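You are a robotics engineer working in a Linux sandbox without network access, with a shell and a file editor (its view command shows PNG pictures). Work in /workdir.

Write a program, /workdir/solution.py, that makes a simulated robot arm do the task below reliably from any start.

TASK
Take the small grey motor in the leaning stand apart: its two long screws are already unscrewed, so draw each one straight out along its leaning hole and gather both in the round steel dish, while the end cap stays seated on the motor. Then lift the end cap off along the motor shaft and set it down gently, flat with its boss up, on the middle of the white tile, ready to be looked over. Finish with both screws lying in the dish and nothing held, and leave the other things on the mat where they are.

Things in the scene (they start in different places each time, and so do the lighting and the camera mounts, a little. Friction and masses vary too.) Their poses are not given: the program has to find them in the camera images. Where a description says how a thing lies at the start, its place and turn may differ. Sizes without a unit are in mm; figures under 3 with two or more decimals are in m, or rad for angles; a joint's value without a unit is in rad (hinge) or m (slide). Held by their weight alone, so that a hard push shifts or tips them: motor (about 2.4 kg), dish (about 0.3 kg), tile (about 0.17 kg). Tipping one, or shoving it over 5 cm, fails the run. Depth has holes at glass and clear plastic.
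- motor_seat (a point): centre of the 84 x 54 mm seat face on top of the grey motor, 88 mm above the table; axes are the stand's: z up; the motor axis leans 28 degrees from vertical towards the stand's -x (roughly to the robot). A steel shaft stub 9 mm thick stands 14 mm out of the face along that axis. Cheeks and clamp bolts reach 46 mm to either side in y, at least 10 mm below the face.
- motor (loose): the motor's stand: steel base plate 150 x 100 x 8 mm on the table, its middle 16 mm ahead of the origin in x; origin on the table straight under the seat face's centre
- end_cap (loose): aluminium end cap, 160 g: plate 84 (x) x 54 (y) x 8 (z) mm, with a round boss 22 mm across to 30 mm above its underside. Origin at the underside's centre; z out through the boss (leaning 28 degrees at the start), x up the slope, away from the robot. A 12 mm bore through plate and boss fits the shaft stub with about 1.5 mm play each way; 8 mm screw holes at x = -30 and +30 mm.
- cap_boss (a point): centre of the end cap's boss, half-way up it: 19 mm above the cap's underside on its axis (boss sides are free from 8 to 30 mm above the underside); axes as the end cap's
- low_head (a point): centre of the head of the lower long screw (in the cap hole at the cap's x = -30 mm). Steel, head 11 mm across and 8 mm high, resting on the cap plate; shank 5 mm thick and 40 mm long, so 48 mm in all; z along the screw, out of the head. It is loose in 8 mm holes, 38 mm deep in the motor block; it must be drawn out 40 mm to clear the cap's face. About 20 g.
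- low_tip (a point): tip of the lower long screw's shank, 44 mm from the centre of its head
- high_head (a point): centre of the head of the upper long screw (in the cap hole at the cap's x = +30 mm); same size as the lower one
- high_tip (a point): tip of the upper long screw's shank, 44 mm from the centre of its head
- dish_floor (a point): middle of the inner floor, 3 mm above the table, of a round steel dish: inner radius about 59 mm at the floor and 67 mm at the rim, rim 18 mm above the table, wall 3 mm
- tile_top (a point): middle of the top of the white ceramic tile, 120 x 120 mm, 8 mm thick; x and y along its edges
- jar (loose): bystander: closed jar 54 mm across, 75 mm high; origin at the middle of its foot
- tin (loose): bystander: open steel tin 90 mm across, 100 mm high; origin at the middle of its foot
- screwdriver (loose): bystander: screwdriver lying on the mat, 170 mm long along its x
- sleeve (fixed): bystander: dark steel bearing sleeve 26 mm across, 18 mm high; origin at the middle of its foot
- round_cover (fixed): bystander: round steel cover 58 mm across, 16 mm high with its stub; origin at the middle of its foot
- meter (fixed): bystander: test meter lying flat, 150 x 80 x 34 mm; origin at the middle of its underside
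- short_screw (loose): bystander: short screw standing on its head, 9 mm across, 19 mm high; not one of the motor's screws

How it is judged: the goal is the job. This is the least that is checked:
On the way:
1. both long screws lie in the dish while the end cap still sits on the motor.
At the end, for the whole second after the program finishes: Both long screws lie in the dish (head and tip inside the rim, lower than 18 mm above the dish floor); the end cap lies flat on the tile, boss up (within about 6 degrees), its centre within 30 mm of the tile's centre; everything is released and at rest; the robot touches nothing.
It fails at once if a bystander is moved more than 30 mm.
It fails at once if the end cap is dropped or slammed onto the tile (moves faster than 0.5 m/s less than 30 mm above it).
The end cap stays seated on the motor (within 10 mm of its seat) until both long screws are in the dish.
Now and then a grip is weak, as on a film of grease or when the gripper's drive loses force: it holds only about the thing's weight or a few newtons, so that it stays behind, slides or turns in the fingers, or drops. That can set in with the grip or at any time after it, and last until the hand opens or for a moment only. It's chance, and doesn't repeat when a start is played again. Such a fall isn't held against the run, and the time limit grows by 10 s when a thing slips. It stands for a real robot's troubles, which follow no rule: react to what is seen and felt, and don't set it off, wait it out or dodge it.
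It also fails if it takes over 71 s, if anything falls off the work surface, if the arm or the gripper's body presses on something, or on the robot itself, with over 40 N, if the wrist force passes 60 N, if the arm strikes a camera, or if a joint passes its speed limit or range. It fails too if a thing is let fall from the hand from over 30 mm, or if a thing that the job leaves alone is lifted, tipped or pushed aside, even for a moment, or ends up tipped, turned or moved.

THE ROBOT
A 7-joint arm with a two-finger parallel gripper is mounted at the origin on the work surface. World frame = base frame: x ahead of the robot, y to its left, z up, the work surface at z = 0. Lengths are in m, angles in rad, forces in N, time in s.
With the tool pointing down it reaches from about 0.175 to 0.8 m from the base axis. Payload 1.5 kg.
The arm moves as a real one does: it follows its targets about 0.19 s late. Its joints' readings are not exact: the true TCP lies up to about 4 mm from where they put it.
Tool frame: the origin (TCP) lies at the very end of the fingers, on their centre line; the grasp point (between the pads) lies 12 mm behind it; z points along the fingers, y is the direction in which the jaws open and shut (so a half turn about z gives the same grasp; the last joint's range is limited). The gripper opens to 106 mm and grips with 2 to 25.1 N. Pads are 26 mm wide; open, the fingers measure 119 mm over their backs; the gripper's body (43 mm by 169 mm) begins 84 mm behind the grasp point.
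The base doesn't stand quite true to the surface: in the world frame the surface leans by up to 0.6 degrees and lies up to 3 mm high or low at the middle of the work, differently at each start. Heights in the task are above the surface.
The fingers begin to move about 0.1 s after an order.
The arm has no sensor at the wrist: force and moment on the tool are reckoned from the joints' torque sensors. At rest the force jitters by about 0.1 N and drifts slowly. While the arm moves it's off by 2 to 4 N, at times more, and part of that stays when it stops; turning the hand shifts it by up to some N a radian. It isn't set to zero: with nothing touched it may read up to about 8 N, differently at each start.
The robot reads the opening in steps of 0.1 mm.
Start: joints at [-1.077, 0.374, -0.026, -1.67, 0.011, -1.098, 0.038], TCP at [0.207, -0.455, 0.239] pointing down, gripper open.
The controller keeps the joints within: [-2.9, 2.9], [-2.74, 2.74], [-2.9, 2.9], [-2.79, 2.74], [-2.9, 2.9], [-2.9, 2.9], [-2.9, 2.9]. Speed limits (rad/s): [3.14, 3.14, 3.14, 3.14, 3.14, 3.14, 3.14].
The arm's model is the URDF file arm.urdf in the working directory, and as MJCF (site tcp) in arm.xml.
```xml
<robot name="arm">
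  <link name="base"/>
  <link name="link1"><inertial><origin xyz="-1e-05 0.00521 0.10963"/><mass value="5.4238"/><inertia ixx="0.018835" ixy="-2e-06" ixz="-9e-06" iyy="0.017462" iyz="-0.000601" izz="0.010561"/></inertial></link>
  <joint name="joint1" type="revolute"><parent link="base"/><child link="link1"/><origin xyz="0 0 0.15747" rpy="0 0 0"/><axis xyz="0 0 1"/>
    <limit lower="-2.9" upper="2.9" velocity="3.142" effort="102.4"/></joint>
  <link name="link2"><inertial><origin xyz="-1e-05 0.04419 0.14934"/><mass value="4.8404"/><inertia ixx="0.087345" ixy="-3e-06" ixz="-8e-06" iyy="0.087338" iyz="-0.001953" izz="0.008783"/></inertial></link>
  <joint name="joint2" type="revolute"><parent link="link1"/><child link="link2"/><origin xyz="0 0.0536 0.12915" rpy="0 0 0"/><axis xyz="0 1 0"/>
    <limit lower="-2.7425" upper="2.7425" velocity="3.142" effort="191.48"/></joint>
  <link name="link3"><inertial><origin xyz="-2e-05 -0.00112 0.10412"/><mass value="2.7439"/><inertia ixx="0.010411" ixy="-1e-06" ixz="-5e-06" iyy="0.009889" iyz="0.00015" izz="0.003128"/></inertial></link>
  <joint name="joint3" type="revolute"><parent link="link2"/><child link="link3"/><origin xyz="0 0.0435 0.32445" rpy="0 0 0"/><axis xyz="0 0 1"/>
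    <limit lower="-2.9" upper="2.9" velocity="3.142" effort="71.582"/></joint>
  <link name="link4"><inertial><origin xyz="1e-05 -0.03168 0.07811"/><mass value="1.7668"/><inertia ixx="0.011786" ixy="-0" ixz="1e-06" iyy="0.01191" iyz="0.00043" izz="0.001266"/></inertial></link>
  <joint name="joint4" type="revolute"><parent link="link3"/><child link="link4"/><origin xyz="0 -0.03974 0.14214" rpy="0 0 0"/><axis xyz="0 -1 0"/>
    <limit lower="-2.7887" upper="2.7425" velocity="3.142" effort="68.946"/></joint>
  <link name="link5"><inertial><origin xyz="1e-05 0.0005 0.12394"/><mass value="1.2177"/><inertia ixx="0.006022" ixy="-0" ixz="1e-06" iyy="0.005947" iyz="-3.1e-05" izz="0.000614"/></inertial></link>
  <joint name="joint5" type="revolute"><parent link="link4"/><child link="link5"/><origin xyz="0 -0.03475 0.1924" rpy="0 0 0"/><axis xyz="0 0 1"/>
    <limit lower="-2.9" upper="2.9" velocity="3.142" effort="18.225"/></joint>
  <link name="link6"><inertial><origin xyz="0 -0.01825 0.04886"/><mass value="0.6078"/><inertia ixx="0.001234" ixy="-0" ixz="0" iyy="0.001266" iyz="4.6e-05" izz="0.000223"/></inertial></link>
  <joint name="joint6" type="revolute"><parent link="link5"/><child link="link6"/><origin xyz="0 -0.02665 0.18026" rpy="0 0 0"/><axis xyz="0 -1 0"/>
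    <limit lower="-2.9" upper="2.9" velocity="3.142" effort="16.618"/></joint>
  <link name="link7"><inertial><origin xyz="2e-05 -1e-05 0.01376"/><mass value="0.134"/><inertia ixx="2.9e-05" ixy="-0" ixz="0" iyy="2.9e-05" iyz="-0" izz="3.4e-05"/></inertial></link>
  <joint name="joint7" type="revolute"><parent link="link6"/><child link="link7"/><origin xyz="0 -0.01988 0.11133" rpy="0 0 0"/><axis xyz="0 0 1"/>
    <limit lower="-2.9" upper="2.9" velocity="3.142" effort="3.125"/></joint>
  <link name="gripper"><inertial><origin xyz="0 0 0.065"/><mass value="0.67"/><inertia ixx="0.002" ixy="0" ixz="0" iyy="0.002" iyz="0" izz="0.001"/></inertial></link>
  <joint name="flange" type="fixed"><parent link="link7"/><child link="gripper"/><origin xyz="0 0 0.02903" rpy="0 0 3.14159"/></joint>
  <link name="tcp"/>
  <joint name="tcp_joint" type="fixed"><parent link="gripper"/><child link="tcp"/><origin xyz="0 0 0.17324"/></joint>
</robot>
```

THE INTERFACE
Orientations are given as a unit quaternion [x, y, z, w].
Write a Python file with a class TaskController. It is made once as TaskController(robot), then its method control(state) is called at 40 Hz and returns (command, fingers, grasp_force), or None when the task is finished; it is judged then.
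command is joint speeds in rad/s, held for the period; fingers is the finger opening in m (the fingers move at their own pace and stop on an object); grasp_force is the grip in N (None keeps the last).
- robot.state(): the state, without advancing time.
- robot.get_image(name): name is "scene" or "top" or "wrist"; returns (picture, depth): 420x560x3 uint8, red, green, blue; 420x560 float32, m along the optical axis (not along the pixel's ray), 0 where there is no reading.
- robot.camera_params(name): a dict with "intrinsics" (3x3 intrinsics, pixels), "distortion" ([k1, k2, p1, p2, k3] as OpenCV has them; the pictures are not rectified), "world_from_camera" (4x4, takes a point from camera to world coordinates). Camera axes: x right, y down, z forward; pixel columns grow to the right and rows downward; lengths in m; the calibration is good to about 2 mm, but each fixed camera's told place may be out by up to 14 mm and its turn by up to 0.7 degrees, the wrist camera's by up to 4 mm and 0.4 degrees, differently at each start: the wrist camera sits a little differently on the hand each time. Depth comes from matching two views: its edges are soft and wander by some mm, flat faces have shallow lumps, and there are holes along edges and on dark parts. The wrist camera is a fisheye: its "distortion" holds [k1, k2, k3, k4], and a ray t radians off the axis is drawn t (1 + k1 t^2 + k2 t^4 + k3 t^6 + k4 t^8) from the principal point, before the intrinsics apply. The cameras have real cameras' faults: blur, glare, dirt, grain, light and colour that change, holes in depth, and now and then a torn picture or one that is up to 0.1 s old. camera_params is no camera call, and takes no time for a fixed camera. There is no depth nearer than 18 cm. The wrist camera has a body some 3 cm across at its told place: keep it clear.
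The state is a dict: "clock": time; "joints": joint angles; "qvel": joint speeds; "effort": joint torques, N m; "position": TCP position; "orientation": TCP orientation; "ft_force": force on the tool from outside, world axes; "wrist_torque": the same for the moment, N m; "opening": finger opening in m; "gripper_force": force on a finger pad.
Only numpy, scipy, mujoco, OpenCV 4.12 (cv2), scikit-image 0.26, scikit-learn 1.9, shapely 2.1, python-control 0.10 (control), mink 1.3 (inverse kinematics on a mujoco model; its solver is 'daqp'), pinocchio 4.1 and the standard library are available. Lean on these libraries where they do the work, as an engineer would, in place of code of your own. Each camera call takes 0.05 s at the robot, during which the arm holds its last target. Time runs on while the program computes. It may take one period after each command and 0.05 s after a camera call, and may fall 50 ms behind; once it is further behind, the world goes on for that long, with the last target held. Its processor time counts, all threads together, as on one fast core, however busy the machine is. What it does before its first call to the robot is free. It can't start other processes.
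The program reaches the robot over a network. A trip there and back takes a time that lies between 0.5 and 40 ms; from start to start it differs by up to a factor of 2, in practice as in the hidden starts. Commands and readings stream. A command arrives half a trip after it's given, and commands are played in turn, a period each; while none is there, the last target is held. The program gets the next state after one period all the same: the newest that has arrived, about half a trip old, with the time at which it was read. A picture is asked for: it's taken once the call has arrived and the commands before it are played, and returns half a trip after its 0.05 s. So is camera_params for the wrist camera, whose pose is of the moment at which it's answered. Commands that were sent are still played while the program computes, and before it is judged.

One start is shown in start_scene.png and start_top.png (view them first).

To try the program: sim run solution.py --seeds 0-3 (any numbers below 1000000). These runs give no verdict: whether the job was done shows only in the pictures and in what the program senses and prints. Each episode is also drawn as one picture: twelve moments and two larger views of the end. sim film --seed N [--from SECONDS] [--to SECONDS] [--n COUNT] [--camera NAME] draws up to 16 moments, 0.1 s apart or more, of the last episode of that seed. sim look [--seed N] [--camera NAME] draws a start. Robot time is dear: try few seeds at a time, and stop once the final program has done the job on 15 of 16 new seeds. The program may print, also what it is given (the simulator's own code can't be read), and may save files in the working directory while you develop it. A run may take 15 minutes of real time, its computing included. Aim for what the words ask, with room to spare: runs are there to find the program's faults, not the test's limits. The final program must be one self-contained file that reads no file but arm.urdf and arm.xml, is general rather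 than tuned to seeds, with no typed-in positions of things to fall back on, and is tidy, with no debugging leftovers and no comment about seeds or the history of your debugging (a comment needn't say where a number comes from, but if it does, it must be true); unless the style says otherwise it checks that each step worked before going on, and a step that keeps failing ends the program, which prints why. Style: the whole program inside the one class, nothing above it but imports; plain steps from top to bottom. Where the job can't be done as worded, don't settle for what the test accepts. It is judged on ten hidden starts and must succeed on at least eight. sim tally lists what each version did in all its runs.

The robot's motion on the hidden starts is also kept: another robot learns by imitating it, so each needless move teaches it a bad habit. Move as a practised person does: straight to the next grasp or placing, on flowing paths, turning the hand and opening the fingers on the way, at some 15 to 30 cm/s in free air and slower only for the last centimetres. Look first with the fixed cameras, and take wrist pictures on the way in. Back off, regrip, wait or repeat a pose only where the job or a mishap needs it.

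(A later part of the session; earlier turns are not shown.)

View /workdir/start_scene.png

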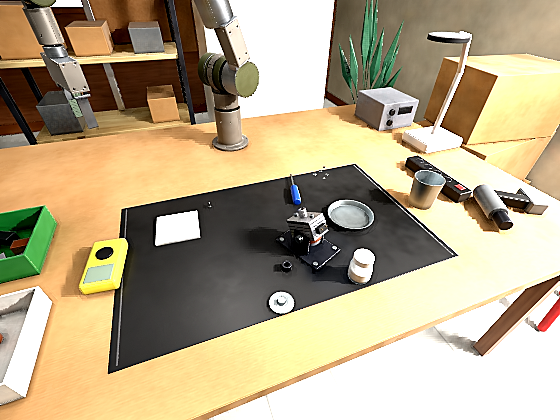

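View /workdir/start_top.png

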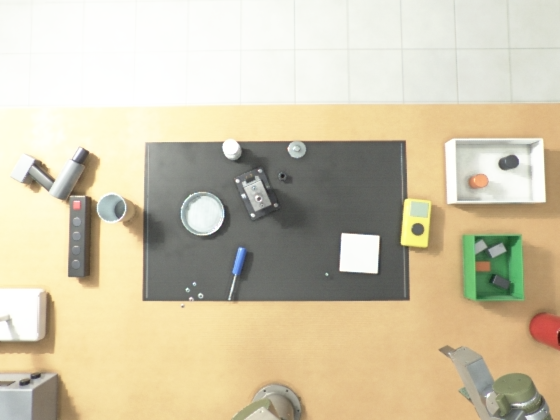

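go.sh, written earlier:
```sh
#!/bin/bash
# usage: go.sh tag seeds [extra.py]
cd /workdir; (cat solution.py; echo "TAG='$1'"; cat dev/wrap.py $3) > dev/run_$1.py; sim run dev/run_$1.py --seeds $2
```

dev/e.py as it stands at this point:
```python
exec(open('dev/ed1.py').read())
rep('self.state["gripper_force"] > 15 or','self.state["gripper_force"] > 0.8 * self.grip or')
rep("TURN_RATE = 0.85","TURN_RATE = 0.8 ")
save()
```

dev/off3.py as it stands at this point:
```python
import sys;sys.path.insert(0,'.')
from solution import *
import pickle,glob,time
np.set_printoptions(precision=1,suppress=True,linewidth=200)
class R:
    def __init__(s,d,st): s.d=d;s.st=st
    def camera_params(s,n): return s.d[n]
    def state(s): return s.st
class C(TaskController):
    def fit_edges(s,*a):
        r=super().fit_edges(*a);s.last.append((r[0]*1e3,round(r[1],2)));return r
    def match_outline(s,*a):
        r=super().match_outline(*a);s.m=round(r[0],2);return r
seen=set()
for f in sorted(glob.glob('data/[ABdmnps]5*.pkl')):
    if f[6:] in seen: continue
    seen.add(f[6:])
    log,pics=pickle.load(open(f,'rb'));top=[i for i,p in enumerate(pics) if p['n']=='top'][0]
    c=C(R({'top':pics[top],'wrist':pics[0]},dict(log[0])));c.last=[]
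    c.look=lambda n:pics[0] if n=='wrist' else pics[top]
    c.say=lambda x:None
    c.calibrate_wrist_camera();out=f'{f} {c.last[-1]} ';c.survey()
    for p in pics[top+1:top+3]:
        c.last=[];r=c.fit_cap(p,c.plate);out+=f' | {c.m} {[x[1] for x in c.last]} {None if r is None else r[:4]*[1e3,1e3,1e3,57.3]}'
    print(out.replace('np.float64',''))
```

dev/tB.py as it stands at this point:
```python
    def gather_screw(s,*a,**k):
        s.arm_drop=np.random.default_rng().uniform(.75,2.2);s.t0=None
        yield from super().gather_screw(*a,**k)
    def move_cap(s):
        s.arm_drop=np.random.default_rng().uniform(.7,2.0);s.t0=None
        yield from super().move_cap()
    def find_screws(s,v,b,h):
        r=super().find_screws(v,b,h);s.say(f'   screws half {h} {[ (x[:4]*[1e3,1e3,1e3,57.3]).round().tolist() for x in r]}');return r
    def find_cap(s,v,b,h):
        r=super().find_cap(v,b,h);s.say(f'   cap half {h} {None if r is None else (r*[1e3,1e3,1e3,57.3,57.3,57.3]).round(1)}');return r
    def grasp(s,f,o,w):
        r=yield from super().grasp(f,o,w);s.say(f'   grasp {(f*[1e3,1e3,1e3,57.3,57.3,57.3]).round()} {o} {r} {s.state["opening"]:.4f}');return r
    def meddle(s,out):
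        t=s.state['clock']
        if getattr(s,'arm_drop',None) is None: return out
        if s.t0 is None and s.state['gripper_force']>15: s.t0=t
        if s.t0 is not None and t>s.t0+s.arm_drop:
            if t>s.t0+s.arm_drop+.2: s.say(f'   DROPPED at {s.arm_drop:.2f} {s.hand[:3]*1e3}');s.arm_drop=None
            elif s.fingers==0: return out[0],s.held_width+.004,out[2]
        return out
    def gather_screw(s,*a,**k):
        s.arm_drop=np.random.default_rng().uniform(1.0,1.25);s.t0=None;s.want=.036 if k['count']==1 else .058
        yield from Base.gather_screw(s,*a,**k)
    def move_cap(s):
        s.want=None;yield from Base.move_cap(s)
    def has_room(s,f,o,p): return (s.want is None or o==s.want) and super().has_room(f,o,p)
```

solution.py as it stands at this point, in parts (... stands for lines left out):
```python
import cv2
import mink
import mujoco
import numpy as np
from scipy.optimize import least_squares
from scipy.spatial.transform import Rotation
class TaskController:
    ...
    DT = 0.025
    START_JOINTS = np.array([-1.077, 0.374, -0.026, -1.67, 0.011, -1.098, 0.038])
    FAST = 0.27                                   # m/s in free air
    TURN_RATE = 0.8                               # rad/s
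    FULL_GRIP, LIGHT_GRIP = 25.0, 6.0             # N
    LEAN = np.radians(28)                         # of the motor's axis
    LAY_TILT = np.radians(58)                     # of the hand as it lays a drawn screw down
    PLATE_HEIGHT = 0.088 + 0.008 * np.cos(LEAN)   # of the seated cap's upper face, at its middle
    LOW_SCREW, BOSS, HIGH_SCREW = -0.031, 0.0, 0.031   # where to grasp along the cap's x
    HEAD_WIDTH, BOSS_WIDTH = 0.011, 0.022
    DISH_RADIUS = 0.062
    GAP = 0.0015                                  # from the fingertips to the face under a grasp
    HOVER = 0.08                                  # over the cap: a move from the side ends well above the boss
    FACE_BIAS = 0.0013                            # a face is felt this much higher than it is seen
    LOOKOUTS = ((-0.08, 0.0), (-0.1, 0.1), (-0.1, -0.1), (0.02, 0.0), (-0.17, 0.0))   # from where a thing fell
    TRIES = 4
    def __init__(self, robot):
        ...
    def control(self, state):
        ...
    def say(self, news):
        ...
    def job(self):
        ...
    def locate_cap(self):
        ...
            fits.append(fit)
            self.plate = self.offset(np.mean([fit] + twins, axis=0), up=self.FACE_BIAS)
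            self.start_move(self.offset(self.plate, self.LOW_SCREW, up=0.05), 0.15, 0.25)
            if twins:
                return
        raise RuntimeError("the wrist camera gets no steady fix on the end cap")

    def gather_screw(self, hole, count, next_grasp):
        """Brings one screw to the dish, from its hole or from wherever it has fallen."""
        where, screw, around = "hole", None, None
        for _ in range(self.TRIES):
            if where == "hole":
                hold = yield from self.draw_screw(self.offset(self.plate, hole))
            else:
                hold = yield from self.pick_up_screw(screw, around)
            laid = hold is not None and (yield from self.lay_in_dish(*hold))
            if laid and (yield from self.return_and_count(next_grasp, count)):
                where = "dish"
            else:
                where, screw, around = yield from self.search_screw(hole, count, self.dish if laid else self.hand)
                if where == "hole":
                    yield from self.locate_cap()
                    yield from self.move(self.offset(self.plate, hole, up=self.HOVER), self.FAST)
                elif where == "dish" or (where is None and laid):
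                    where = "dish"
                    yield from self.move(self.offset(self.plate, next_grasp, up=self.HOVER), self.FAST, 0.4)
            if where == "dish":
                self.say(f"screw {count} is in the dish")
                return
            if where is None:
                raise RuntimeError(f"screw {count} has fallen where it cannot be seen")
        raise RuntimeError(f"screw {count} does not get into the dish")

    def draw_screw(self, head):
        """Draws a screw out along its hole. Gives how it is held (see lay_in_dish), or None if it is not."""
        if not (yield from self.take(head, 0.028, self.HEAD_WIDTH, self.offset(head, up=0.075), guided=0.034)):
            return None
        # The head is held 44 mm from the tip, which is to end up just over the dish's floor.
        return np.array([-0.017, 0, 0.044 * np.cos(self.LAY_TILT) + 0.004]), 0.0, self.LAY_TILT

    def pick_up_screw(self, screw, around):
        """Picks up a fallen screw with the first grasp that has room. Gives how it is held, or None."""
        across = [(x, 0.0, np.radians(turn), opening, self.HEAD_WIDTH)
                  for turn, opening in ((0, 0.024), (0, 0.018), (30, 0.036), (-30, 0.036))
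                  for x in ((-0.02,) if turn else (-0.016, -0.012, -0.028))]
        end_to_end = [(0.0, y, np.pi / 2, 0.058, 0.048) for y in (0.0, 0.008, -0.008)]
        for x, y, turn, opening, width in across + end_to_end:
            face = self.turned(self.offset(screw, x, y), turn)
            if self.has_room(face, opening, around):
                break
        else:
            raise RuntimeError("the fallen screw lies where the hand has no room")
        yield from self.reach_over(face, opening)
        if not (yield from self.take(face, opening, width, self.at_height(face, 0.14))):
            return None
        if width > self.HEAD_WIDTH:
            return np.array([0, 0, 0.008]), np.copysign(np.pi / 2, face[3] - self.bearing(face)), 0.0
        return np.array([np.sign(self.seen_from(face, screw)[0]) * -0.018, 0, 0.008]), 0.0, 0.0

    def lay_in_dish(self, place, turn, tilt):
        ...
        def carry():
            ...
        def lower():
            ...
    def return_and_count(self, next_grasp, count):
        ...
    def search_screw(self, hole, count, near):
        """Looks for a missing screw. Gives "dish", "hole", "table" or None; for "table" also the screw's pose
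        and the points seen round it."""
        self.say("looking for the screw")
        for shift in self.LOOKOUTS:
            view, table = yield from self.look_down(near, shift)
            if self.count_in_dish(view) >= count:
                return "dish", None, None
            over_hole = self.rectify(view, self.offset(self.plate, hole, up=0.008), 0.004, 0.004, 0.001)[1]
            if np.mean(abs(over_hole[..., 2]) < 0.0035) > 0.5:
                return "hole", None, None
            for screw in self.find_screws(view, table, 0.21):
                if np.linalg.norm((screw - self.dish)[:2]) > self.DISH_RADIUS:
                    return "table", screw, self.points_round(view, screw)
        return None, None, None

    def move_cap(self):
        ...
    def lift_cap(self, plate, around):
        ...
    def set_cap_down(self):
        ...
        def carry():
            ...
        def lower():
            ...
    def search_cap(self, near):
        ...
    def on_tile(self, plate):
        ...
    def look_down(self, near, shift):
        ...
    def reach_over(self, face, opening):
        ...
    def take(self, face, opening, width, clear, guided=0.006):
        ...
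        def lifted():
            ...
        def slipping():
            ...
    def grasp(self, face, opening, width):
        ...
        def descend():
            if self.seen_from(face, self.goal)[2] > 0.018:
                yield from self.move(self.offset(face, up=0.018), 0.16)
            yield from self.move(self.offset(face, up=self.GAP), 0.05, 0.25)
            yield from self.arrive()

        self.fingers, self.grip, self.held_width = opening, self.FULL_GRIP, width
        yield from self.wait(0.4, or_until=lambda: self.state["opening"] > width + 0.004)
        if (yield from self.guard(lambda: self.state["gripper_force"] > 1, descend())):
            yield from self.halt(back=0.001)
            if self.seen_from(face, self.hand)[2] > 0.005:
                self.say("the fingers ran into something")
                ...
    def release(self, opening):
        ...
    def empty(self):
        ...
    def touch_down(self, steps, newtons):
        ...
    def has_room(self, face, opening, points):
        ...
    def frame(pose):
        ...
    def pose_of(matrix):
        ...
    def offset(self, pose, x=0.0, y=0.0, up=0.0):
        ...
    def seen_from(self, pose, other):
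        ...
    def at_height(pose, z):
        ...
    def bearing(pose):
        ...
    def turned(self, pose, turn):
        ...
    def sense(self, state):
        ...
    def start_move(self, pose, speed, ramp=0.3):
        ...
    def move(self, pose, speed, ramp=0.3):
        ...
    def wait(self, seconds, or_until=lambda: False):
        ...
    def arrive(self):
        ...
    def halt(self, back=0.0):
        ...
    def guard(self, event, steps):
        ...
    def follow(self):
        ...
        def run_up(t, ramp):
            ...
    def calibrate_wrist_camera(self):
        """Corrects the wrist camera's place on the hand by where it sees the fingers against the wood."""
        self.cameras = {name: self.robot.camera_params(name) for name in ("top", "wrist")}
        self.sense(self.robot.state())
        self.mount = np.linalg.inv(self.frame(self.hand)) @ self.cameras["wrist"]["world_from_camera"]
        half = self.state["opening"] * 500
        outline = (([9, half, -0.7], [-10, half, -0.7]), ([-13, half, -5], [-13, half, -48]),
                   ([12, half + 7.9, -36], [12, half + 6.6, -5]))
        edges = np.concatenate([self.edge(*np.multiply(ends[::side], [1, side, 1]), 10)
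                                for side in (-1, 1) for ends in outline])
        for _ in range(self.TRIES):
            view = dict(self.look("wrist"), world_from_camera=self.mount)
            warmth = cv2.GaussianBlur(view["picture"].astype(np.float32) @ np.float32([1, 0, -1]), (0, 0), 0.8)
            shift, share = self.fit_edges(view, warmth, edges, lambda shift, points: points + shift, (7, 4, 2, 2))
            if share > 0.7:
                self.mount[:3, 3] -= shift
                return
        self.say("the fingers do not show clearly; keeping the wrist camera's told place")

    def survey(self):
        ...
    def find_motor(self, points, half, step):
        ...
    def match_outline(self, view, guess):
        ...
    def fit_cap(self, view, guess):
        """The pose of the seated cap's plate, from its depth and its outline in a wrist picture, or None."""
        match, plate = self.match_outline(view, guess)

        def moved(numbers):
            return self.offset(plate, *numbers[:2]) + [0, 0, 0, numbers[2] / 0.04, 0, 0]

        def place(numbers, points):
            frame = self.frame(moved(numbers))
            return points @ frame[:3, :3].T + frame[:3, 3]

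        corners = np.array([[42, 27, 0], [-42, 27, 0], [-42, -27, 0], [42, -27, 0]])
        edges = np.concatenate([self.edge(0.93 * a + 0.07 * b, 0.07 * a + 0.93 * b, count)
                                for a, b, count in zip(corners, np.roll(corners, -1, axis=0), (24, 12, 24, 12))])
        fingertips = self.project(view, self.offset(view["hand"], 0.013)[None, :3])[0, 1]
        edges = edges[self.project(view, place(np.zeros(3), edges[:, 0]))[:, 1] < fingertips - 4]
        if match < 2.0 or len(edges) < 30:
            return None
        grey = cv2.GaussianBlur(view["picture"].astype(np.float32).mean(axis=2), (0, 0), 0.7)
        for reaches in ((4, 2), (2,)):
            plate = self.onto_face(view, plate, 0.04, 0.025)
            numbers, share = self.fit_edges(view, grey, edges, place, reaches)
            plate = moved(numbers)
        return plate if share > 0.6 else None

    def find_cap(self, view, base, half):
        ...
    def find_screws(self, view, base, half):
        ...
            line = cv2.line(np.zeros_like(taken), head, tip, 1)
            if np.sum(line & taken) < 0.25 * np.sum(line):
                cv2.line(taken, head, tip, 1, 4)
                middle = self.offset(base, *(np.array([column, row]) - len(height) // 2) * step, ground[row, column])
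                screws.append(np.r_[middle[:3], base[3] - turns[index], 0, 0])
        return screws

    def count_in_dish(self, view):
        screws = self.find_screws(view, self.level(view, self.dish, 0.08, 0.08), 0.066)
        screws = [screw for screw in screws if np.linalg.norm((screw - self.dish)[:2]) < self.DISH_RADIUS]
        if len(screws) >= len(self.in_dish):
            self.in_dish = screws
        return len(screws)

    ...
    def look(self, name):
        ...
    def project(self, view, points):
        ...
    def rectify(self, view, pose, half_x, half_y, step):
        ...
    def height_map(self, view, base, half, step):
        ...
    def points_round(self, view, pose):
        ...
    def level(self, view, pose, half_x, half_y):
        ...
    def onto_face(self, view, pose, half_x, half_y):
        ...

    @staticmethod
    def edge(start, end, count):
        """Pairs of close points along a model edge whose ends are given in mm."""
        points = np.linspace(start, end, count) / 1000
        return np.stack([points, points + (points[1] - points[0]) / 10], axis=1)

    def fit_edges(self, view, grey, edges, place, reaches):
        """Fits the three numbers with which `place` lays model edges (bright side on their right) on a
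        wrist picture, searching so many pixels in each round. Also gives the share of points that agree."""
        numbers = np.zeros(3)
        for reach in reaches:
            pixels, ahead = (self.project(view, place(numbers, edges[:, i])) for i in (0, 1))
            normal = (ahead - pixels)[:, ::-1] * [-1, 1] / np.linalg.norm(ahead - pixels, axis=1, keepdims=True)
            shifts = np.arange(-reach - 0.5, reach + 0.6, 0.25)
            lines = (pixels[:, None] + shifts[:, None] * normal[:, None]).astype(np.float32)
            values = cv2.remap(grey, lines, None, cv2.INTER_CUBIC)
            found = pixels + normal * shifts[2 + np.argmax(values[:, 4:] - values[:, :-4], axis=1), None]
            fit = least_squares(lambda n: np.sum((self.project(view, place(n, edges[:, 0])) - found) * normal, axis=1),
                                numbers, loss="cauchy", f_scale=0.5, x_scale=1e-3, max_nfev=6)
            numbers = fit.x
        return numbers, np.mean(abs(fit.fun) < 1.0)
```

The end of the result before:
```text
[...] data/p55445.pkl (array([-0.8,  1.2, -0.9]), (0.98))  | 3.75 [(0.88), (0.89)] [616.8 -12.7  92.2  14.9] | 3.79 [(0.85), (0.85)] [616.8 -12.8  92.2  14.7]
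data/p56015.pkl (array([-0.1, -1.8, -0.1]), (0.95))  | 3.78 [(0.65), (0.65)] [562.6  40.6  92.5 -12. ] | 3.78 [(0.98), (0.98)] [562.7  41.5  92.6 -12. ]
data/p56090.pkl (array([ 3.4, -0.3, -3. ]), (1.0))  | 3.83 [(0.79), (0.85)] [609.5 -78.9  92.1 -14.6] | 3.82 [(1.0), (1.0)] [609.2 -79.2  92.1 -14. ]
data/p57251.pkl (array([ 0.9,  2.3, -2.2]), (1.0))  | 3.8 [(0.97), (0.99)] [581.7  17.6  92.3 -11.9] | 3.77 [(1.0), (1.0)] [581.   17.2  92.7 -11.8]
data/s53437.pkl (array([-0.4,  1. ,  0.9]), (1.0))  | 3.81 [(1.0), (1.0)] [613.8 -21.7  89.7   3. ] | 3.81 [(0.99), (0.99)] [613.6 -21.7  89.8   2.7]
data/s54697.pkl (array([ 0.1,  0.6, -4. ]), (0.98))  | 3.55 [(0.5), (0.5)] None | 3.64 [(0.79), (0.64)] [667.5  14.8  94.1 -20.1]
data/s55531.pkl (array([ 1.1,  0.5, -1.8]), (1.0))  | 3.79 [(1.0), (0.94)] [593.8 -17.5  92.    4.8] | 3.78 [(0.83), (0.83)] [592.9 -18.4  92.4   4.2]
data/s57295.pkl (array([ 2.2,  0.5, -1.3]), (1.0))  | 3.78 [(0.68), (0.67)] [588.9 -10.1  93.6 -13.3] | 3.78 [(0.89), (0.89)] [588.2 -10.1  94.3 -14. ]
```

```bash
cd /workdir; cat > dev/off4.py <<'E'
import sys;sys.path.insert(0,'.')
import solution
from solution import *
import pickle
np.set_printoptions(precision=1,suppress=True,linewidth=250)
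ls=solution.least_squares
def spy(*a,**k):
    r=ls(*a,**k);print('   ',r.x*1e3,r.nfev,np.array([np.median(x) for x in (np.split(r.fun,6) if len(r.fun)==60 else np.split(r.fun,[24,36,60]))]));return r
solution.least_squares=spy
class R:
    def __init__(s,d,st): s.d=d;s.st=st
    def camera_params(s,n): return s.d[n]
    def state(s): return s.st
for f in ('A54073','n55370','s54697','p56015'):
    log,pics=pickle.load(open(f'data/{f}.pkl','rb'));top=[i for i,p in enumerate(pics) if p['n']=='top'][0];print(f)
    c=TaskController(R({'top':pics[top],'wrist':pics[0]},dict(log[0])));c.TRIES=1
    c.look=lambda n:pics[0] if n=='wrist' else pics[top]
    c.calibrate_wrist_camera();c.survey()
    for p in pics[top+1:top+3]: print('cap');c.fit_cap(p,c.plate)
E
python dev/off4.py
```

```text
A54073
    [-1.  -2.3 -1.4] 6 [ 0.   3.9  0.1 -1.7  2.4  0.2]
    [-1.3 -2.8  0.4] 6 [ 0.2  3.6  0.8 -0.5  3.  -0.3]
    [-0.7 -3.   0.5] 6 [ 0.1  1.4  1.5 -0.3  1.8 -0. ]
    [-0.7 -2.9  0.6] 6 [ 0.1  2.   1.5 -0.3  2.  -0.2]
  0.0 s  the fingers do not show clearly; keeping the wrist camera's told place
cap
    [-0.5  0.2  0.6] 6 [1.4 0.2 0.2 1.3]
    [-0.5  0.2  0.6] 5 [1.3 0.2 0.2 1.3]
    [-0.1 -0.   0. ] 5 [1.3 0.2 0.2 1.3]
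cap
    [1.4 0.3 0.2] 6 [0.3 0.8 0.5 0.3]
    [1.5 0.2 0.2] 6 [0.3 0.8 0.4 0.2]
    [ 0.  0. -0.] 6 [0.4 0.8 0.5 0.2]
n55370
    [-1.6  1.4 -1.7] 6 [ 0.2  0.   0.2 -0.1  0.3  3.5]
    [-1.6  1.5 -1.7] 4 [ 0.1  0.   0.2 -0.1  0.3  3.6]
    [-1.3  1.6 -1.6] 6 [ 0.3 -0.1  0.3 -0.3 -0.1 -0.7]
    [-1.3  1.5 -1.7] 5 [ 0.2  0.1  0.4 -0.1 -0.1 -0.6]
cap
    [ 1.4 -0.2  1.3] 6 [1.7 0.4 0.2 0.7]
    [ 1.6 -0.1  1.4] 6 [1.7 0.4 0.3 0.5]
    [-0. -0.  0.] 5 [1.8 0.5 0.2 0.5]
cap
    [-0.   0.9  0.6] 6 [0.7 0.5 0.4 0.9]
    [0.4 0.9 0.7] 6 [0.7 0.8 0.3 0.4]
    [ 0.   0.1 -0. ] 6 [0.7 0.8 0.3 0.4]
s54697
    [-0.   0.6 -3.9] 6 [-0.   0.2  0.3  0.2 -0.5 -0.6]
    [ 0.   0.6 -4. ] 5 [-0.1  0.2  0.2 -0.  -0.3 -0.2]
    [ 0.   0.6 -4. ] 4 [-0.   0.1  0.1 -0.  -0.2 -0.3]
    [ 0.1  0.6 -4. ] 4 [-0.1  0.2  0.1  0.  -0.3 -0.2]
cap
    [ 0.9 -0.4 -0.3] 6 [2.4 1.8 0.2 0.2]
    [ 0.9 -0.3 -0.3] 6 [1.9 1.8 0.3 0.2]
    [-0.  -0.1  0. ] 4 [2.  1.9 0.2 0.1]
cap
    [-0.3  0.5 -0.7] 6 [0.4 0.1 1.  2.3]
    [-0.2  0.4 -0.7] 6 [0.3 0.3 0.9 1.9]
    [-0.   0.1 -0.1] 6 [0.4 0.2 1.  2. ]
p56015
    [-0.2 -1.7  0.2] 6 [ 0.1 -0.1 -0.2  0.3 -0.7 -0. ]
    [-0.1 -1.9 -0.1] 6 [-0.  -0.2 -0.2  0.  -0.7 -0. ]
    [-0.1 -1.8 -0.1] 4 [ 0.  -0.2 -0.2  0.1 -0.8 -0.1]
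    [-0.1 -1.8 -0.1] 4 [ 0.  -0.2 -0.3  0.  -0.6 -0.1]
cap
    [-0.   0.5  0.6] 6 [0.3 0.1 1.2 0.1]
    [-0.   0.5  0.6] 5 [0.2 0.1 1.3 0.1]
    [ 0. -0.  0.] 5 [0.2 0.  1.3 0. ]
cap
    [-0.   1.2  0.7] 6 [ 0.1  0.1  0.1  0.2  0.1 -0. ]
    [0.  1.2 0.8] 4 [ 0.1  0.1  0.2  0.2  0.2 -0.1]
    [-0.1  0.  -0.1] 4 [0.1 0.1 0.2 0.2 0.  0. ]
```

```bash
cd /workdir; OMP_NUM_THREADS=1 python dev/off3.py > /tmp/before; cat > dev/e.py <<'E'
exec(open('dev/ed1.py').read())
func('fit_edges','''
    def fit_edges(self, view, grey, edges, place, reaches):
        """Fits the three numbers with which `place` lays model edges (bright side on their right) on a
        wrist picture, searching so many pixels in each round. Also gives the share of points that agree."""
        def misfit(unknowns):
            # A fourth unknown takes up how far glare and blur swell the bright side, in thousands of pixels.
            model = self.project(view, place(unknowns[:3], edges[:, 0]))
            return np.sum((model - found) * normal, axis=1) - 1000 * unknowns[3]

        unknowns = np.zeros(4)
        for reach in reaches:
            pixels, ahead = (self.project(view, place(unknowns[:3], edges[:, i])) for i in (0, 1))
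            normal = (ahead - pixels)[:, ::-1] * [-1, 1] / np.linalg.norm(ahead - pixels, axis=1, keepdims=True)
            shifts = np.arange(-reach - 0.5, reach + 0.6, 0.25)
            lines = (pixels[:, None] + shifts[:, None] * normal[:, None]).astype(np.float32)
            values = cv2.remap(grey, lines, None, cv2.INTER_CUBIC)
            found = pixels + normal * shifts[2 + np.argmax(values[:, 4:] - values[:, :-4], axis=1), None]
            fit = least_squares(misfit, unknowns, loss="soft_l1", f_scale=reach / 8, x_scale=1e-3, max_nfev=8)
            unknowns = fit.x
        return unknowns[:3], np.mean(abs(fit.fun) < 1.0)
''')
rep("(7, 4, 2, 2))","(8, 5, 3, 2))")
rep("for reaches in ((4, 2), (2,)):","for reach in (4, 3):")
rep("edges, place, reaches)\n            plate","edges, place, [reach])\n            plate")
save()
E
python dev/e.py; OMP_NUM_THREADS=1 python dev/off3.py | tee /tmp/after; python - <<'E'
import re,numpy as np
g=lambda f:np.array([[float(x) for x in re.search(r'array\(\[(.*?)\]',l).group(1).split(',')] for l in open(f)])
d=(g('/tmp/after')-g('/tmp/before'))[1:];print(d.mean(0),d.std(0),g('/tmp/after').mean(0),g('/tmp/after').std(0))
E
```

```text
data/A54073.pkl (array([ 1.8, -3.1,  3.7]), (0.78))  | 3.54 [(0.99), (0.99)] [637.9 -32.5  92.8   0.5] | 3.62 [(1.0), (1.0)] [636.9 -33.2  93.3   0.6]
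data/A54500.pkl (array([-0.9, -2.2, -1.1]), (1.0))  | 3.81 [(0.97), (0.97)] [568.2 -56.6  93.5 -12.7] | 3.83 [(0.93), (0.93)] [568.5 -56.5  92.8 -12.9]
data/B53491.pkl (array([1.2, 2.8, 0.3]), (1.0))  | 3.8 [(1.0), (1.0)] [611.3 -11.2  91.9 -12.6] | 3.79 [(1.0), (1.0)] [606.7 -15.2  94.1 -13.3]
data/B56149.pkl (array([-2.2, -0.6, -1.9]), (1.0))  | 3.82 [(0.99), (1.0)] [622.6  23.6  89.7   5.9] | 3.77 [(1.0), (1.0)] [622.6  23.4  89.6   5.9]
data/d51650.pkl (array([ 0.7, -0.8, -1.8]), (0.98))  | 3.8 [(1.0), (0.99)] [644.4  50.9  94.3 -13.2] | 3.81 [(1.0), (0.99)] [644.3  50.9  94.4 -13.5]
data/d55412.pkl (array([ 0.9,  2. , -2. ]), (1.0))  | 3.79 [(0.99), (0.97)] [652.5   2.9  90.7  10.2] | 3.8 [(1.0), (1.0)] [652.1   3.4  90.7   9.9]
data/d56485.pkl (array([-0.1, -1.1, -1.9]), (1.0))  | 3.78 [(0.99), (0.99)] [561.4  19.3  92.5   8.8] | 3.79 [(1.0), (0.99)] [561.2  19.5  92.5   8.7]
data/d57334.pkl (array([ 1. ,  1.6, -3.7]), (1.0))  | 3.81 [(1.0), (1.0)] [614.2  -4.9  94.   -0.6] | 3.8 [(0.97), (0.97)] [615.7  -3.7  91.4  -0.6]
data/m52794.pkl (array([-2.3,  1.6,  0.3]), (1.0))  | 3.79 [(0.99), (0.97)] [564.5 -54.3  89.  -20.9] | 3.76 [(0.99), (0.96)] [564.2 -54.1  89.1 -20.8]
data/m53672.pkl (array([1.4, 0.3, 2. ]), (1.0))  | 3.82 [(0.97), (1.0)] [637.    2.6  94.1 -11.4] | 3.82 [(1.0), (1.0)] [636.1   2.   94.7 -11.6]
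data/m54135.pkl (array([3.6, 1.3, 1.1]), (1.0))  | 3.81 [(1.0), (1.0)] [659.8  19.7  90.5 -13.1] | 3.79 [(1.0), (1.0)] [659.5  19.8  90.6 -13. ]
data/m57629.pkl (array([-1.7, -2.4,  0.9]), (0.92))  | 3.78 [(0.99), (0.99)] [662.1 -17.6  90.8 -16.6] | 3.81 [(0.99), (1.0)] [656.7 -21.9  93.4 -17.7]
data/n53554.pkl (array([-0.5, -2.3, -1.6]), (1.0))  | 3.64 [(0.96), (0.97)] [596.3 -25.6  91.3  13.9] | 3.65 [(0.94), (0.94)] [596.5 -25.7  90.6  14.1]
data/n54125.pkl (array([-2.2,  0.8, -0.5]), (1.0))  | 3.8 [(0.9), (0.9)] [571.4 -50.1  90.8 -19.4] | 3.75 [(0.88), (0.88)] [571.2 -50.   90.9 -19.8]
data/n54412.pkl (array([ 1.1,  0.4, -2.7]), (1.0))  | 3.78 [(1.0), (0.97)] [631.1 -10.7  90.    8.7] | 3.78 [(0.99), (0.97)] [632.5  -9.6  90.9   8.5]
data/n55370.pkl (array([-1.4,  1.5, -1.5]), (0.97))  | 3.38 [(1.0), (1.0)] [623.  -42.7  94.9 -27.2] | 3.66 [(0.94), (0.96)] [619.3 -46.2  94.2 -27.7]
data/p53579.pkl (array([-1.1, -0.4, -3. ]), (1.0))  | 3.78 [(1.0), (1.0)] [582.9 -36.5  95.1 -13.1] | 3.81 [(0.96), (0.96)] [582.8 -36.2  95.1 -13.1]
data/p53634.pkl (array([ 2.2, -0. , -3.5]), (1.0))  | 3.83 [(0.94), (0.94)] [656.8  34.2  94.2 -13.8] | 3.8 [(0.85), (0.86)] [656.7  34.5  94.2 -14.3]
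data/p53980.pkl (array([ 1.5, -3.4, -3.4]), (1.0))  | 3.77 [(0.99), (0.97)] [595.8  -3.3  88.8 -22.8] | 3.77 [(1.0), (1.0)] [595.3  -3.3  88.7 -23.2]
data/p54257.pkl (array([-1.3,  0.9, -3.8]), (1.0))  | 3.68 [(0.96), (0.96)] [634.9  26.9  94.8 -17.6] | 3.73 [(0.96), (0.96)] [634.   26.5  95.1 -17.5]
data/p55445.pkl (array([-0.9,  1.2, -1.6]), (1.0))  | 3.75 [(0.96), (0.94)] [617.1 -12.6  92.4  15. ] | 3.79 [(0.96), (0.93)] [617.8 -12.6  92.7  14.7]
data/p56015.pkl (array([-0.3, -1.9, -1.1]), (1.0))  | 3.78 [(1.0), (0.99)] [562.8  41.3  92.6 -12. ] | 3.78 [(0.98), (0.98)] [562.6  41.5  92.5 -12. ]
data/p56090.pkl (array([ 3.3, -0.3, -3.3]), (1.0))  | 3.83 [(0.99), (1.0)] [609.4 -79.3  92.1 -13.8] | 3.82 [(1.0), (1.0)] [609.3 -79.2  92.1 -14. ]
data/p57251.pkl (array([ 0.9,  2.4, -2.9]), (1.0))  | 3.8 [(0.85), (0.85)] [582.3  17.4  92.6 -11.6] | 3.77 [(0.92), (0.8)] [582.2  16.9  93.4 -11.8]
data/s53437.pkl (array([-0.5,  1. ,  0.2]), (1.0))  | 3.81 [(1.0), (1.0)] [613.7 -21.6  89.7   2.9] | 3.81 [(0.99), (0.99)] [613.5 -21.7  89.7   2.8]
data/s54697.pkl (array([ 0. ,  0.6, -4.1]), (0.98))  | 3.55 [(1.0), (1.0)] [673.3  18.5  92.7 -19.6] | 3.64 [(0.99), (1.0)] [668.7  14.7  94.6 -20.1]
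data/s55531.pkl (array([ 1.1,  0.5, -2.7]), (0.98))  | 3.79 [(1.0), (1.0)] [593.9 -17.3  92.    4.4] | 3.78 [(0.99), (0.99)] [593.5 -18.3  92.8   4.4]
data/s57295.pkl (array([ 2.3,  0.5, -2.1]), (1.0))  | 3.78 [(1.0), (0.99)] [589.5  -9.7  94.  -13.8] | 3.78 [(0.91), (0.91)] [588.5 -10.2  94.5 -13.8]
[-0.02222222 -0.01111111 -0.67777778] [0.08748898 0.05665577 0.27397396] [ 0.27142857  0.03214286 -1.48928571] [1.59549749 1.63402517 1.87432641]
```

```bash
cd /workdir; python dev/off4.py | head -8; python - <<'E'
import sys;sys.path.insert(0,'.')
from solution import *
import pickle
class R:
    def __init__(s,d,st): s.d=d;s.st=st
    def camera_params(s,n): return s.d[n]
    def state(s): return s.st
class C(TaskController):
    def fit_edges(s,v,g,e,pl,re):
        r=super().fit_edges(v,g,e,pl,re);print(r)
        im=np.hstack([cv2.resize(x[230:320,165:390],None,fx=4,fy=4,interpolation=cv2.INTER_CUBIC) for x in (v['picture'][...,::-1],np.dstack([np.clip(g*2+30,0,255).astype(np.uint8)]*3))])
        for u in s.project(v,pl(r[0],e[:,0])):
            for o in (0,900): cv2.circle(im,tuple(((u-[165,230]+.5)*4+[o,0]).astype(int)),1,(0,0,255),-1)
        ims.append(im);return r
ims=[]
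for f in ('A54073','m57629'):
    log,pics=pickle.load(open(f'data/{f}.pkl','rb'));top=[i for i,p in enumerate(pics) if p['n']=='top'][0]
    c=C(R({'top':pics[top],'wrist':pics[0]},dict(log[0])));c.TRIES=1;c.look=lambda n:pics[0];c.calibrate_wrist_camera()
cv2.imwrite('pics/a.png',np.vstack(ims))
E
```

View /workdir/pics/a.png

```text
A54073
    [ 0.7 -2.9  6.4  2.2] 8 [ 0.1  0.2  0.3 -0.1 -0.2 -0.7]
    [ 0.8 -2.9  5.6  1.9] 4 [ 0.2  0.   0.9 -0.2 -0.  -0.7]
    [ 1.1 -3.   5.3  1.8] 5 [ 0.1 -0.   0.8 -0.1 -0.1 -0.8]
    [ 1.8 -3.1  3.7  1.2] 6 [ 0.  -0.1 -2.   0.1  0.1  0.3]
cap
    [0.2 1.  0.3 0.8] 6 [ 0.1 -0.   0.  -0. ]
    [-0.  -0.   0.   0.8] 6 [-0. -0. -0. -0.]
(array([ 0.00184642, -0.00312501,  0.00372503]), np.float64(0.7833333333333333))
(array([-0.00174903, -0.00235309,  0.00085687]), np.float64(0.9166666666666666))
```

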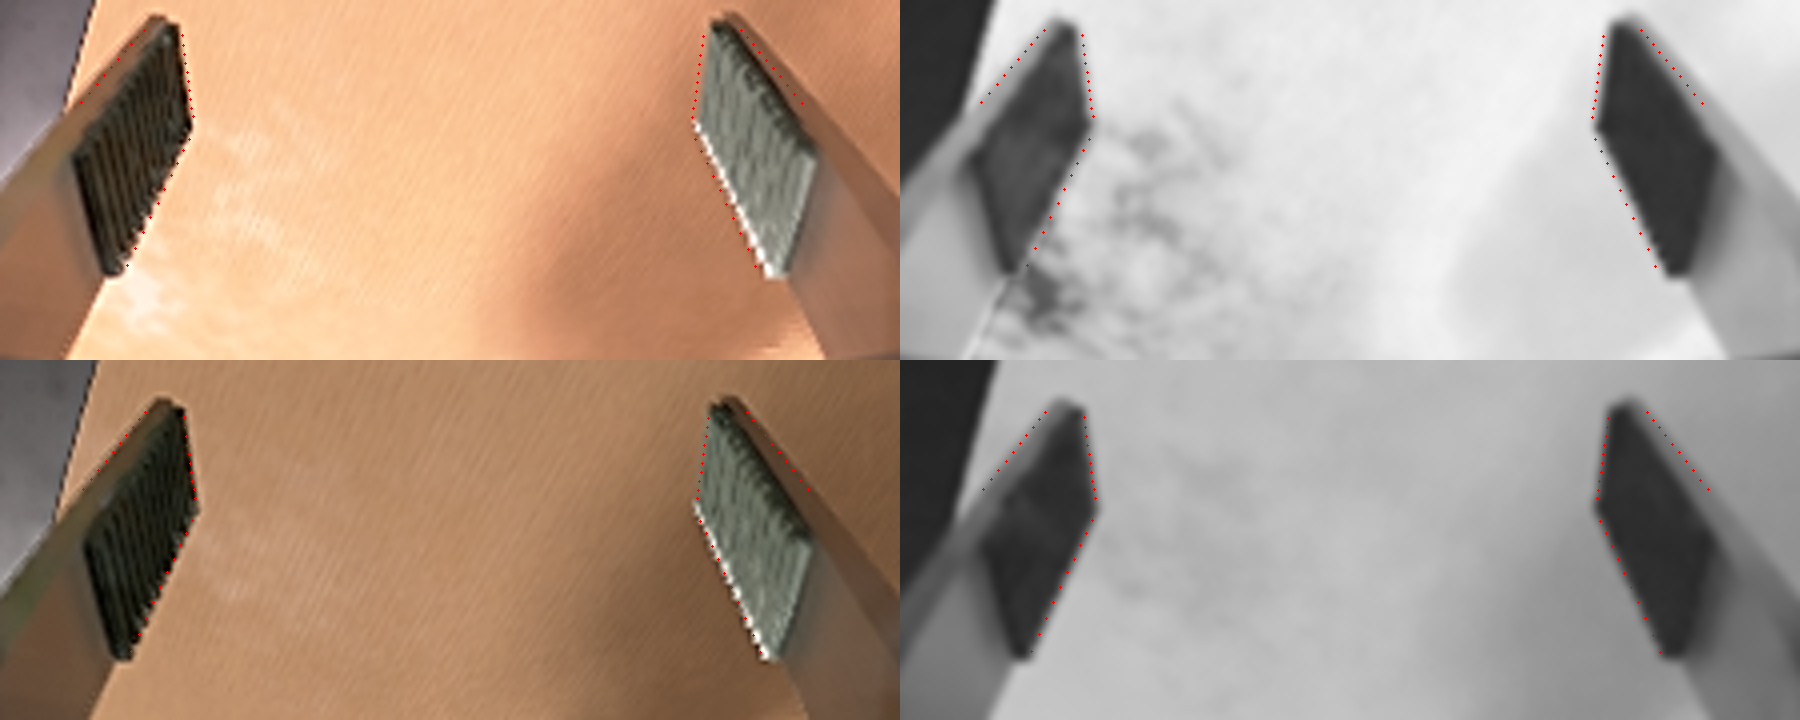

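```bash
cd /workdir; cat > dev/e.py <<'E'
exec(open('dev/ed1.py').read())
rep('''        outline = (([9, half, -0.7], [-10, half, -0.7]), ([-13, half, -5], [-13, half, -48]),
                   ([12, half + 7.9, -36], [12, half + 6.6, -5]))
''','''        outline = (([9, half, -0.7], [-10, half, -0.7]), ([-13, half, -5], [-13, half, -48]))   # of a pad
''')
rep("[1, side, 1]), 10)","[1, side, 1]), 14)")
rep("edges, place, reaches):","edges, place, reaches, glare=False):")
rep('''            # A fourth unknown takes up how far glare and blur swell the bright side, in thousands of pixels.
''','''            # With glare, a fourth unknown takes up how far the bright side swells, in thousands of pixels.
''')
rep("- 1000 * unknowns[3]","- 1000 * unknowns[3:].sum()")
rep("unknowns = np.zeros(4)","unknowns = np.zeros(4 if glare else 3)")
rep("edges, place, [reach])","edges, place, [reach], glare=True)")
rep("return plate if share > 0.6 else None","return plate if share > 0.7 else None")
save()
E
python dev/e.py; OMP_NUM_THREADS=1 python dev/off3.py > /tmp/after; cut -c1-60 /tmp/after; python - <<'E'
import re,numpy as np
g=lambda f:np.array([[float(x) for x in re.search(r'array\(\[(.*?)\]',l).group(1).split(',')] for l in open(f)])
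d=(g('/tmp/after')-g('/tmp/before'))[1:];print(d.mean(0),d.std(0),abs(d).max(0),g('/tmp/after').mean(0),g('/tmp/after').std(0))
E
```

```text
Traceback (most recent call last):
  File "/workdir/dev/off3.py", line 24, in <module>
    c.last=[];r=c.fit_cap(p,c.plate);out+=f' | {c.m} {[x[1] for x in c.last]} {None if r is None else r[:4]*[1e3,1e3,1e3,57.3]}'
                ~~~~~~~~~^^^^^^^^^^^
  File "/workdir/solution.py", line 575, in fit_cap
    numbers, share = self.fit_edges(view, grey, edges, place, [reach], glare=True)
                     ~~~~~~~~~~~~~~^^^^^^^^^^^^^^^^^^^^^^^^^^^^^^^^^^^^^^^^^^^^^^^
TypeError: C.fit_edges() got an unexpected keyword argument 'glare'
Traceback (most recent call last):
  File "<stdin>", line 3, in <module>
ValueError: operands could not be broadcast together with shapes (0,) (28,3)
```

```bash
cd /workdir; sed -i 's/def fit_edges(s,\*a)/def fit_edges(s,*a,**k)/; s/fit_edges(\*a)/fit_edges(*a,**k)/' dev/off3.py; OMP_NUM_THREADS=1 python dev/off3.py > /tmp/after; cut -c1-60 /tmp/after; python - <<'E'
import re,numpy as np
g=lambda f:np.array([[float(x) for x in re.search(r'array\(\[(.*?)\]',l).group(1).split(',')] for l in open(f)])
d=(g('/tmp/after')-g('/tmp/before'))[1:];print(d.mean(0),d.std(0),abs(d).max(0),g('/tmp/after').mean(0),g('/tmp/after').std(0))
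E
```

```text
data/A54073.pkl (array([ 3.8, -3.1,  0.6]), (1.0))  | 3.54 [
data/A54500.pkl (array([-1.3, -2.2, -0.7]), (1.0))  | 3.81 [
data/B53491.pkl (array([0.8, 2.9, 1.1]), (1.0))  | 3.8 [(1.0
data/B56149.pkl (array([-2.7, -0.6, -1.3]), (1.0))  | 3.82 [
data/d51650.pkl (array([ 0.1, -0.8, -1. ]), (1.0))  | 3.8 [(
data/d55412.pkl (array([ 0.3,  2. , -1.2]), (1.0))  | 3.79 [
data/d56485.pkl (array([-0.6, -1.1, -1.2]), (1.0))  | 3.78 [
data/d57334.pkl (array([ 0.4,  1.6, -3.2]), (1.0))  | 3.81 [
data/m52794.pkl (array([-2.7,  1.6,  0.8]), (1.0))  | 3.79 [
data/m53672.pkl (array([0.8, 0.3, 2.8]), (1.0))  | 3.82 [(0.
data/m54135.pkl (array([3.3, 1.3, 1.7]), (1.0))  | 3.81 [(1.
data/m57629.pkl (array([-2.2, -2.3,  1.5]), (1.0))  | 3.78 [
data/n53554.pkl (array([-0.7, -2.3, -1.3]), (1.0))  | 3.64 [
data/n54125.pkl (array([-2.6,  0.9,  0.3]), (1.0))  | 3.8 [(
data/n54412.pkl (array([ 0.5,  0.4, -1.9]), (1.0))  | 3.78 [
data/n55370.pkl (array([-1.4,  1.4, -1.7]), (1.0))  | 3.38 [
data/p53579.pkl (array([-1.7, -0.3, -2.4]), (1.0))  | 3.78 [
data/p53634.pkl (array([ 1.8, -0.1, -2.6]), (1.0))  | 3.83 [
data/p53980.pkl (array([ 1.1, -3.4, -2.8]), (1.0))  | 3.77 [
data/p54257.pkl (array([-2. ,  0.8, -2.9]), (1.0))  | 3.68 [
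data/p55445.pkl (array([-1.3,  1.2, -0.8]), (1.0))  | 3.75 [
data/p56015.pkl (array([-0.7, -1.9, -0.2]), (1.0))  | 3.78 [
data/p56090.pkl (array([ 3.1, -0.2, -3.1]), (1.0))  | 3.83 [
data/p57251.pkl (array([ 0.4,  2.4, -2.1]), (1.0))  | 3.8 [(
data/s53437.pkl (array([-0.8,  1.1,  0.9]), (1.0))  | 3.81 [
data/s54697.pkl (array([-0.1,  0.5, -4.1]), (1.0))  | 3.55 [
data/s55531.pkl (array([ 0.6,  0.4, -1.9]), (1.0))  | 3.79 [
data/s57295.pkl (array([ 1.9,  0.5, -1.3]), (1.0))  | 3.78 [
[-0.44814815 -0.00740741 -0.05555556] [0.14998857 0.05392674 0.07370277] [0.8 0.1 0.2] [-0.06785714  0.03571429 -1.        ] [1.74827539 1.63077858 1.67075689]
```

```bash
cd /workdir; cat > dev/e.py <<'E'
exec(open('dev/ed1.py').read())
func('gather_screw','''
    def gather_screw(self, hole, count, next_grasp):
        """Brings one screw to the dish, from its hole or from wherever it has fallen, and ends over the
        next grasp. The dish should then hold `count` screws."""
        hold = yield from self.draw_screw(hole)
        for tries_left in range(self.TRIES, -1, -1):
            laid = hold is not None and (yield from self.lay_in_dish(*hold))
            if laid and (yield from self.return_and_count(next_grasp, count)):
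                break
            where, screw, around = yield from self.search_screw(hole, count, self.dish if laid else self.hand)
            if where == "dish" or (where is None and laid):
                if where is None:
                    self.say("the screw was let go in the dish and shows nowhere else")
                yield from self.move(self.offset(self.plate, next_grasp, up=self.HOVER), self.FAST, 0.4)
                break
            if where is None:
                raise RuntimeError(f"screw {count} has fallen where it cannot be seen")
            if not tries_left:
                raise RuntimeError(f"screw {count} does not get into the dish")
            if where == "hole":
                yield from self.locate_cap()
                yield from self.move(self.offset(self.plate, hole, up=0.06), 0.15)
                hold = yield from self.draw_screw(hole)
            else:
                hold = yield from self.pick_up_screw(screw, around)
        self.say(f"screw {count} is in the dish")
''')
rep('''    def draw_screw(self, head):
        """Draws a screw out along its hole. Gives how it is held (see lay_in_dish), or None if it is not."""
''','''    def draw_screw(self, hole):
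        """Draws a screw out along its hole. Gives how it is held (see lay_in_dish), or None if it is not."""
        head = self.offset(self.plate, hole)
''')
rep('''            over_hole = self.rectify(view, self.offset(self.plate, hole, up=0.008), 0.004, 0.004, 0.001)[1]
            if np.mean(abs(over_hole[..., 2]) < 0.0035) > 0.5:
''','''            if self.in_hole(view, hole):
''')
rep('''    def count_in_dish(''','''    def in_hole(self, view, hole):
        """Whether a screw's head stands on the seated cap there."""
        plate = self.fit_cap(view, self.plate)
        if plate is None:
            return False
        points = self.rectify(view, self.offset(plate, hole, up=0.008), 0.004, 0.004, 0.001)[1]
        return np.mean(abs(points[..., 2]) < 0.0035) > 0.4

    def count_in_dish(''')
rep('''        across = [(x, 0.0, np.radians(turn), opening, self.HEAD_WIDTH)''','''        across = [((x, 0.0, 0.0), np.radians(turn), opening, self.HEAD_WIDTH)''')
rep('''        end_to_end = [(0.0, y, np.pi / 2, 0.058, 0.048) for y in (0.0, 0.008, -0.008)]
        for x, y, turn, opening, width in across + end_to_end:
            face = self.turned(self.offset(screw, x, y), turn)
            if self.has_room(face, opening, around):
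''','''        # The tip lies so low that the fingers must go down until they touch the table.
        end_to_end = [((0.0, y, -0.003), np.pi / 2, 0.058, 0.048) for y in (0.0, 0.008, -0.008)]
        for place, turn, opening, width in across + end_to_end:
            face = self.turned(self.offset(screw, *place), turn)
            if self.has_room(self.at_height(face, screw[2]), opening, around):
''')
rep("self.hand)[2] > 0.005:\n                self.say(\"the fingers ran","self.hand)[2] > 0.0065:\n                self.say(\"the fingers ran")
save()
E
python dev/e.py; dev/go.sh A 24-25 dev/tA.py | grep -v printed; dev/go.sh B 26 dev/tB.py | grep -v printed
```

```text
seed 24: ran (28.56 s, 0.12 s of it while the program computed)
  peaks (forces smoothed over 0.04 s; joint_speed as a share of its limit): {'wrist_N': 18.82, 'joint_speed': 0.59}
      2.7 s     fit [633.4 -36.1  92.1   0.5]
      3.0 s     fit [633.4 -36.2  92.1   0.4]
      3.8 s     halt 0.001 z 84.5 tile 15.7 dish 28.5
      4.2 s  looking for the screw
      5.7 s     screws half 0.066 []
      5.7 s     fit [633.2 -37.7  92.8   1.8]
      6.9 s     fit [634.3 -37.1  92.2   1.6]
      7.2 s     fit [633.8 -36.9  92.3   1.9]
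     12.1 s     screws half 0.066 [[-2.0, -16.0, -1.0, 0.0]]
     12.7 s  screw 1 is in the dish
     17.7 s     screws half 0.066 [[-2.0, -16.0, 0.0, 0.0], [4.0, 16.0, -0.0, 0.0]]
     18.2 s  screw 2 is in the dish
     20.3 s  looking for the end cap
     21.0 s     cap half 0.05 [-82.1 382.2  87.3  28.2   0.3]
     25.2 s     halt 0.0 z 28.0 tile 15.7 dish 28.5
     25.2 s  the end cap has shifted in the fingers; a light grip lets the tile set it straight
     26.1 s     halt 0.0 z 27.9 tile 15.7 dish 28.5
     27.3 s     cap half 0.06 [-1.3 -0.3 11.5  0.8  0.5]
     27.3 s  the end cap lies on the tile
    key 54073
seed 25: ran (28.66 s, 0.12 s of it while the program computed)
  peaks (forces smoothed over 0.04 s; joint_speed as a share of its limit): {'wrist_N': 16.39, 'joint_speed': 0.56}
      2.5 s     fit [568.6 -56.8  93.7 -12.7]
      2.8 s     fit [569.1 -56.7  93.1 -13. ]
      3.6 s     halt 0.001 z 85.9 tile 17.0 dish 29.8
      4.1 s  looking for the screw
      5.6 s     screws half 0.066 []
      5.6 s     fit [568.2 -58.9  93.7 -10.6]
      6.8 s     fit [571.1 -59.   95.1 -10.5]
      7.1 s     fit [569.2 -58.4  93.2 -10. ]
     12.2 s     screws half 0.066 [[-2.0, -16.0, 2.0, 0.0]]
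     12.9 s  screw 1 is in the dish
     18.0 s     screws half 0.066 [[-2.0, 16.0, 2.0, 0.0], [-2.0, -16.0, 2.0, 0.0]]
     18.7 s  screw 2 is in the dish
     20.7 s  looking for the end cap
     21.5 s     cap half 0.05 [ -48.5 -168.6   87.2   27.7   -0.7]
     25.2 s     halt 0.0 z 25.3 tile 17.0 dish 29.8
     25.2 s  the end cap has shifted in the fingers; a light grip lets the tile set it straight
     26.1 s     halt 0.0 z 24.8 tile 17.0 dish 29.8
     27.4 s     cap half 0.06 [ 3.   0.9 10.  -0.4 -0.2]
     27.4 s  the end cap lies on the tile
    key 54500
seed 24 drawn, picture: /workdir/pics/film_66_24.png
seed 25 drawn, picture: /workdir/pics/film_66_25.png
2 run
seed 26: ran (38.62 s, 0.52 s of it while the program computed)
  peaks (forces smoothed over 0.04 s; joint_speed as a share of its limit): {'wrist_N': 8.56, 'joint_speed': 0.43}
      4.2 s     grasp [595.  21.  77.   6.  28.   0.] 0.028 True 0.0096
      5.5 s     DROPPED at 1.00 [569.71 -28.3  135.53]
      5.7 s  looking for the screw
      7.4 s     screws half 0.066 []
      7.4 s     screws half 0.21 [[557.0, -55.0, -2.0, -344.0]]
     10.6 s     grasp [538. -60.  -2.  46.   0.   0.] 0.036 True 0.0101
     15.8 s     screws half 0.066 [[621.0, -284.0, 0.0, -49.0]]
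     16.6 s  screw 1 is in the dish
     17.9 s     grasp [650.  26. 106.   6.  28.   0.] 0.028 True 0.0096
     19.2 s     DROPPED at 1.10 [611.74 -47.7  155.7 ]
     19.5 s  looking for the screw
     21.1 s     screws half 0.066 [[617.0, -284.0, 0.0, -49.0]]
     21.1 s     screws half 0.21 [[619.0, -286.0, 0.0, -46.0], [591.0, -84.0, -2.0, -346.0]]
     24.5 s     grasp [591. -84.  -5. -76.   0.   0.] 0.058 True 0.0469
     30.5 s     screws half 0.066 [[621.0, -284.0, 0.0, -49.0], [609.0, -305.0, 0.0, -25.0]]
     31.3 s  screw 2 is in the dish
     32.6 s     grasp [622.  23.  91.   6.  28.   0.] 0.04 True 0.0210
     37.3 s     cap half 0.06 [516.  306.1  12.9  31.7  -0.6  -0.2]
     37.3 s  the end cap lies on the tile
    key 56149
seed 26 drawn, picture: /workdir/pics/film_67_26.png
1 run
```

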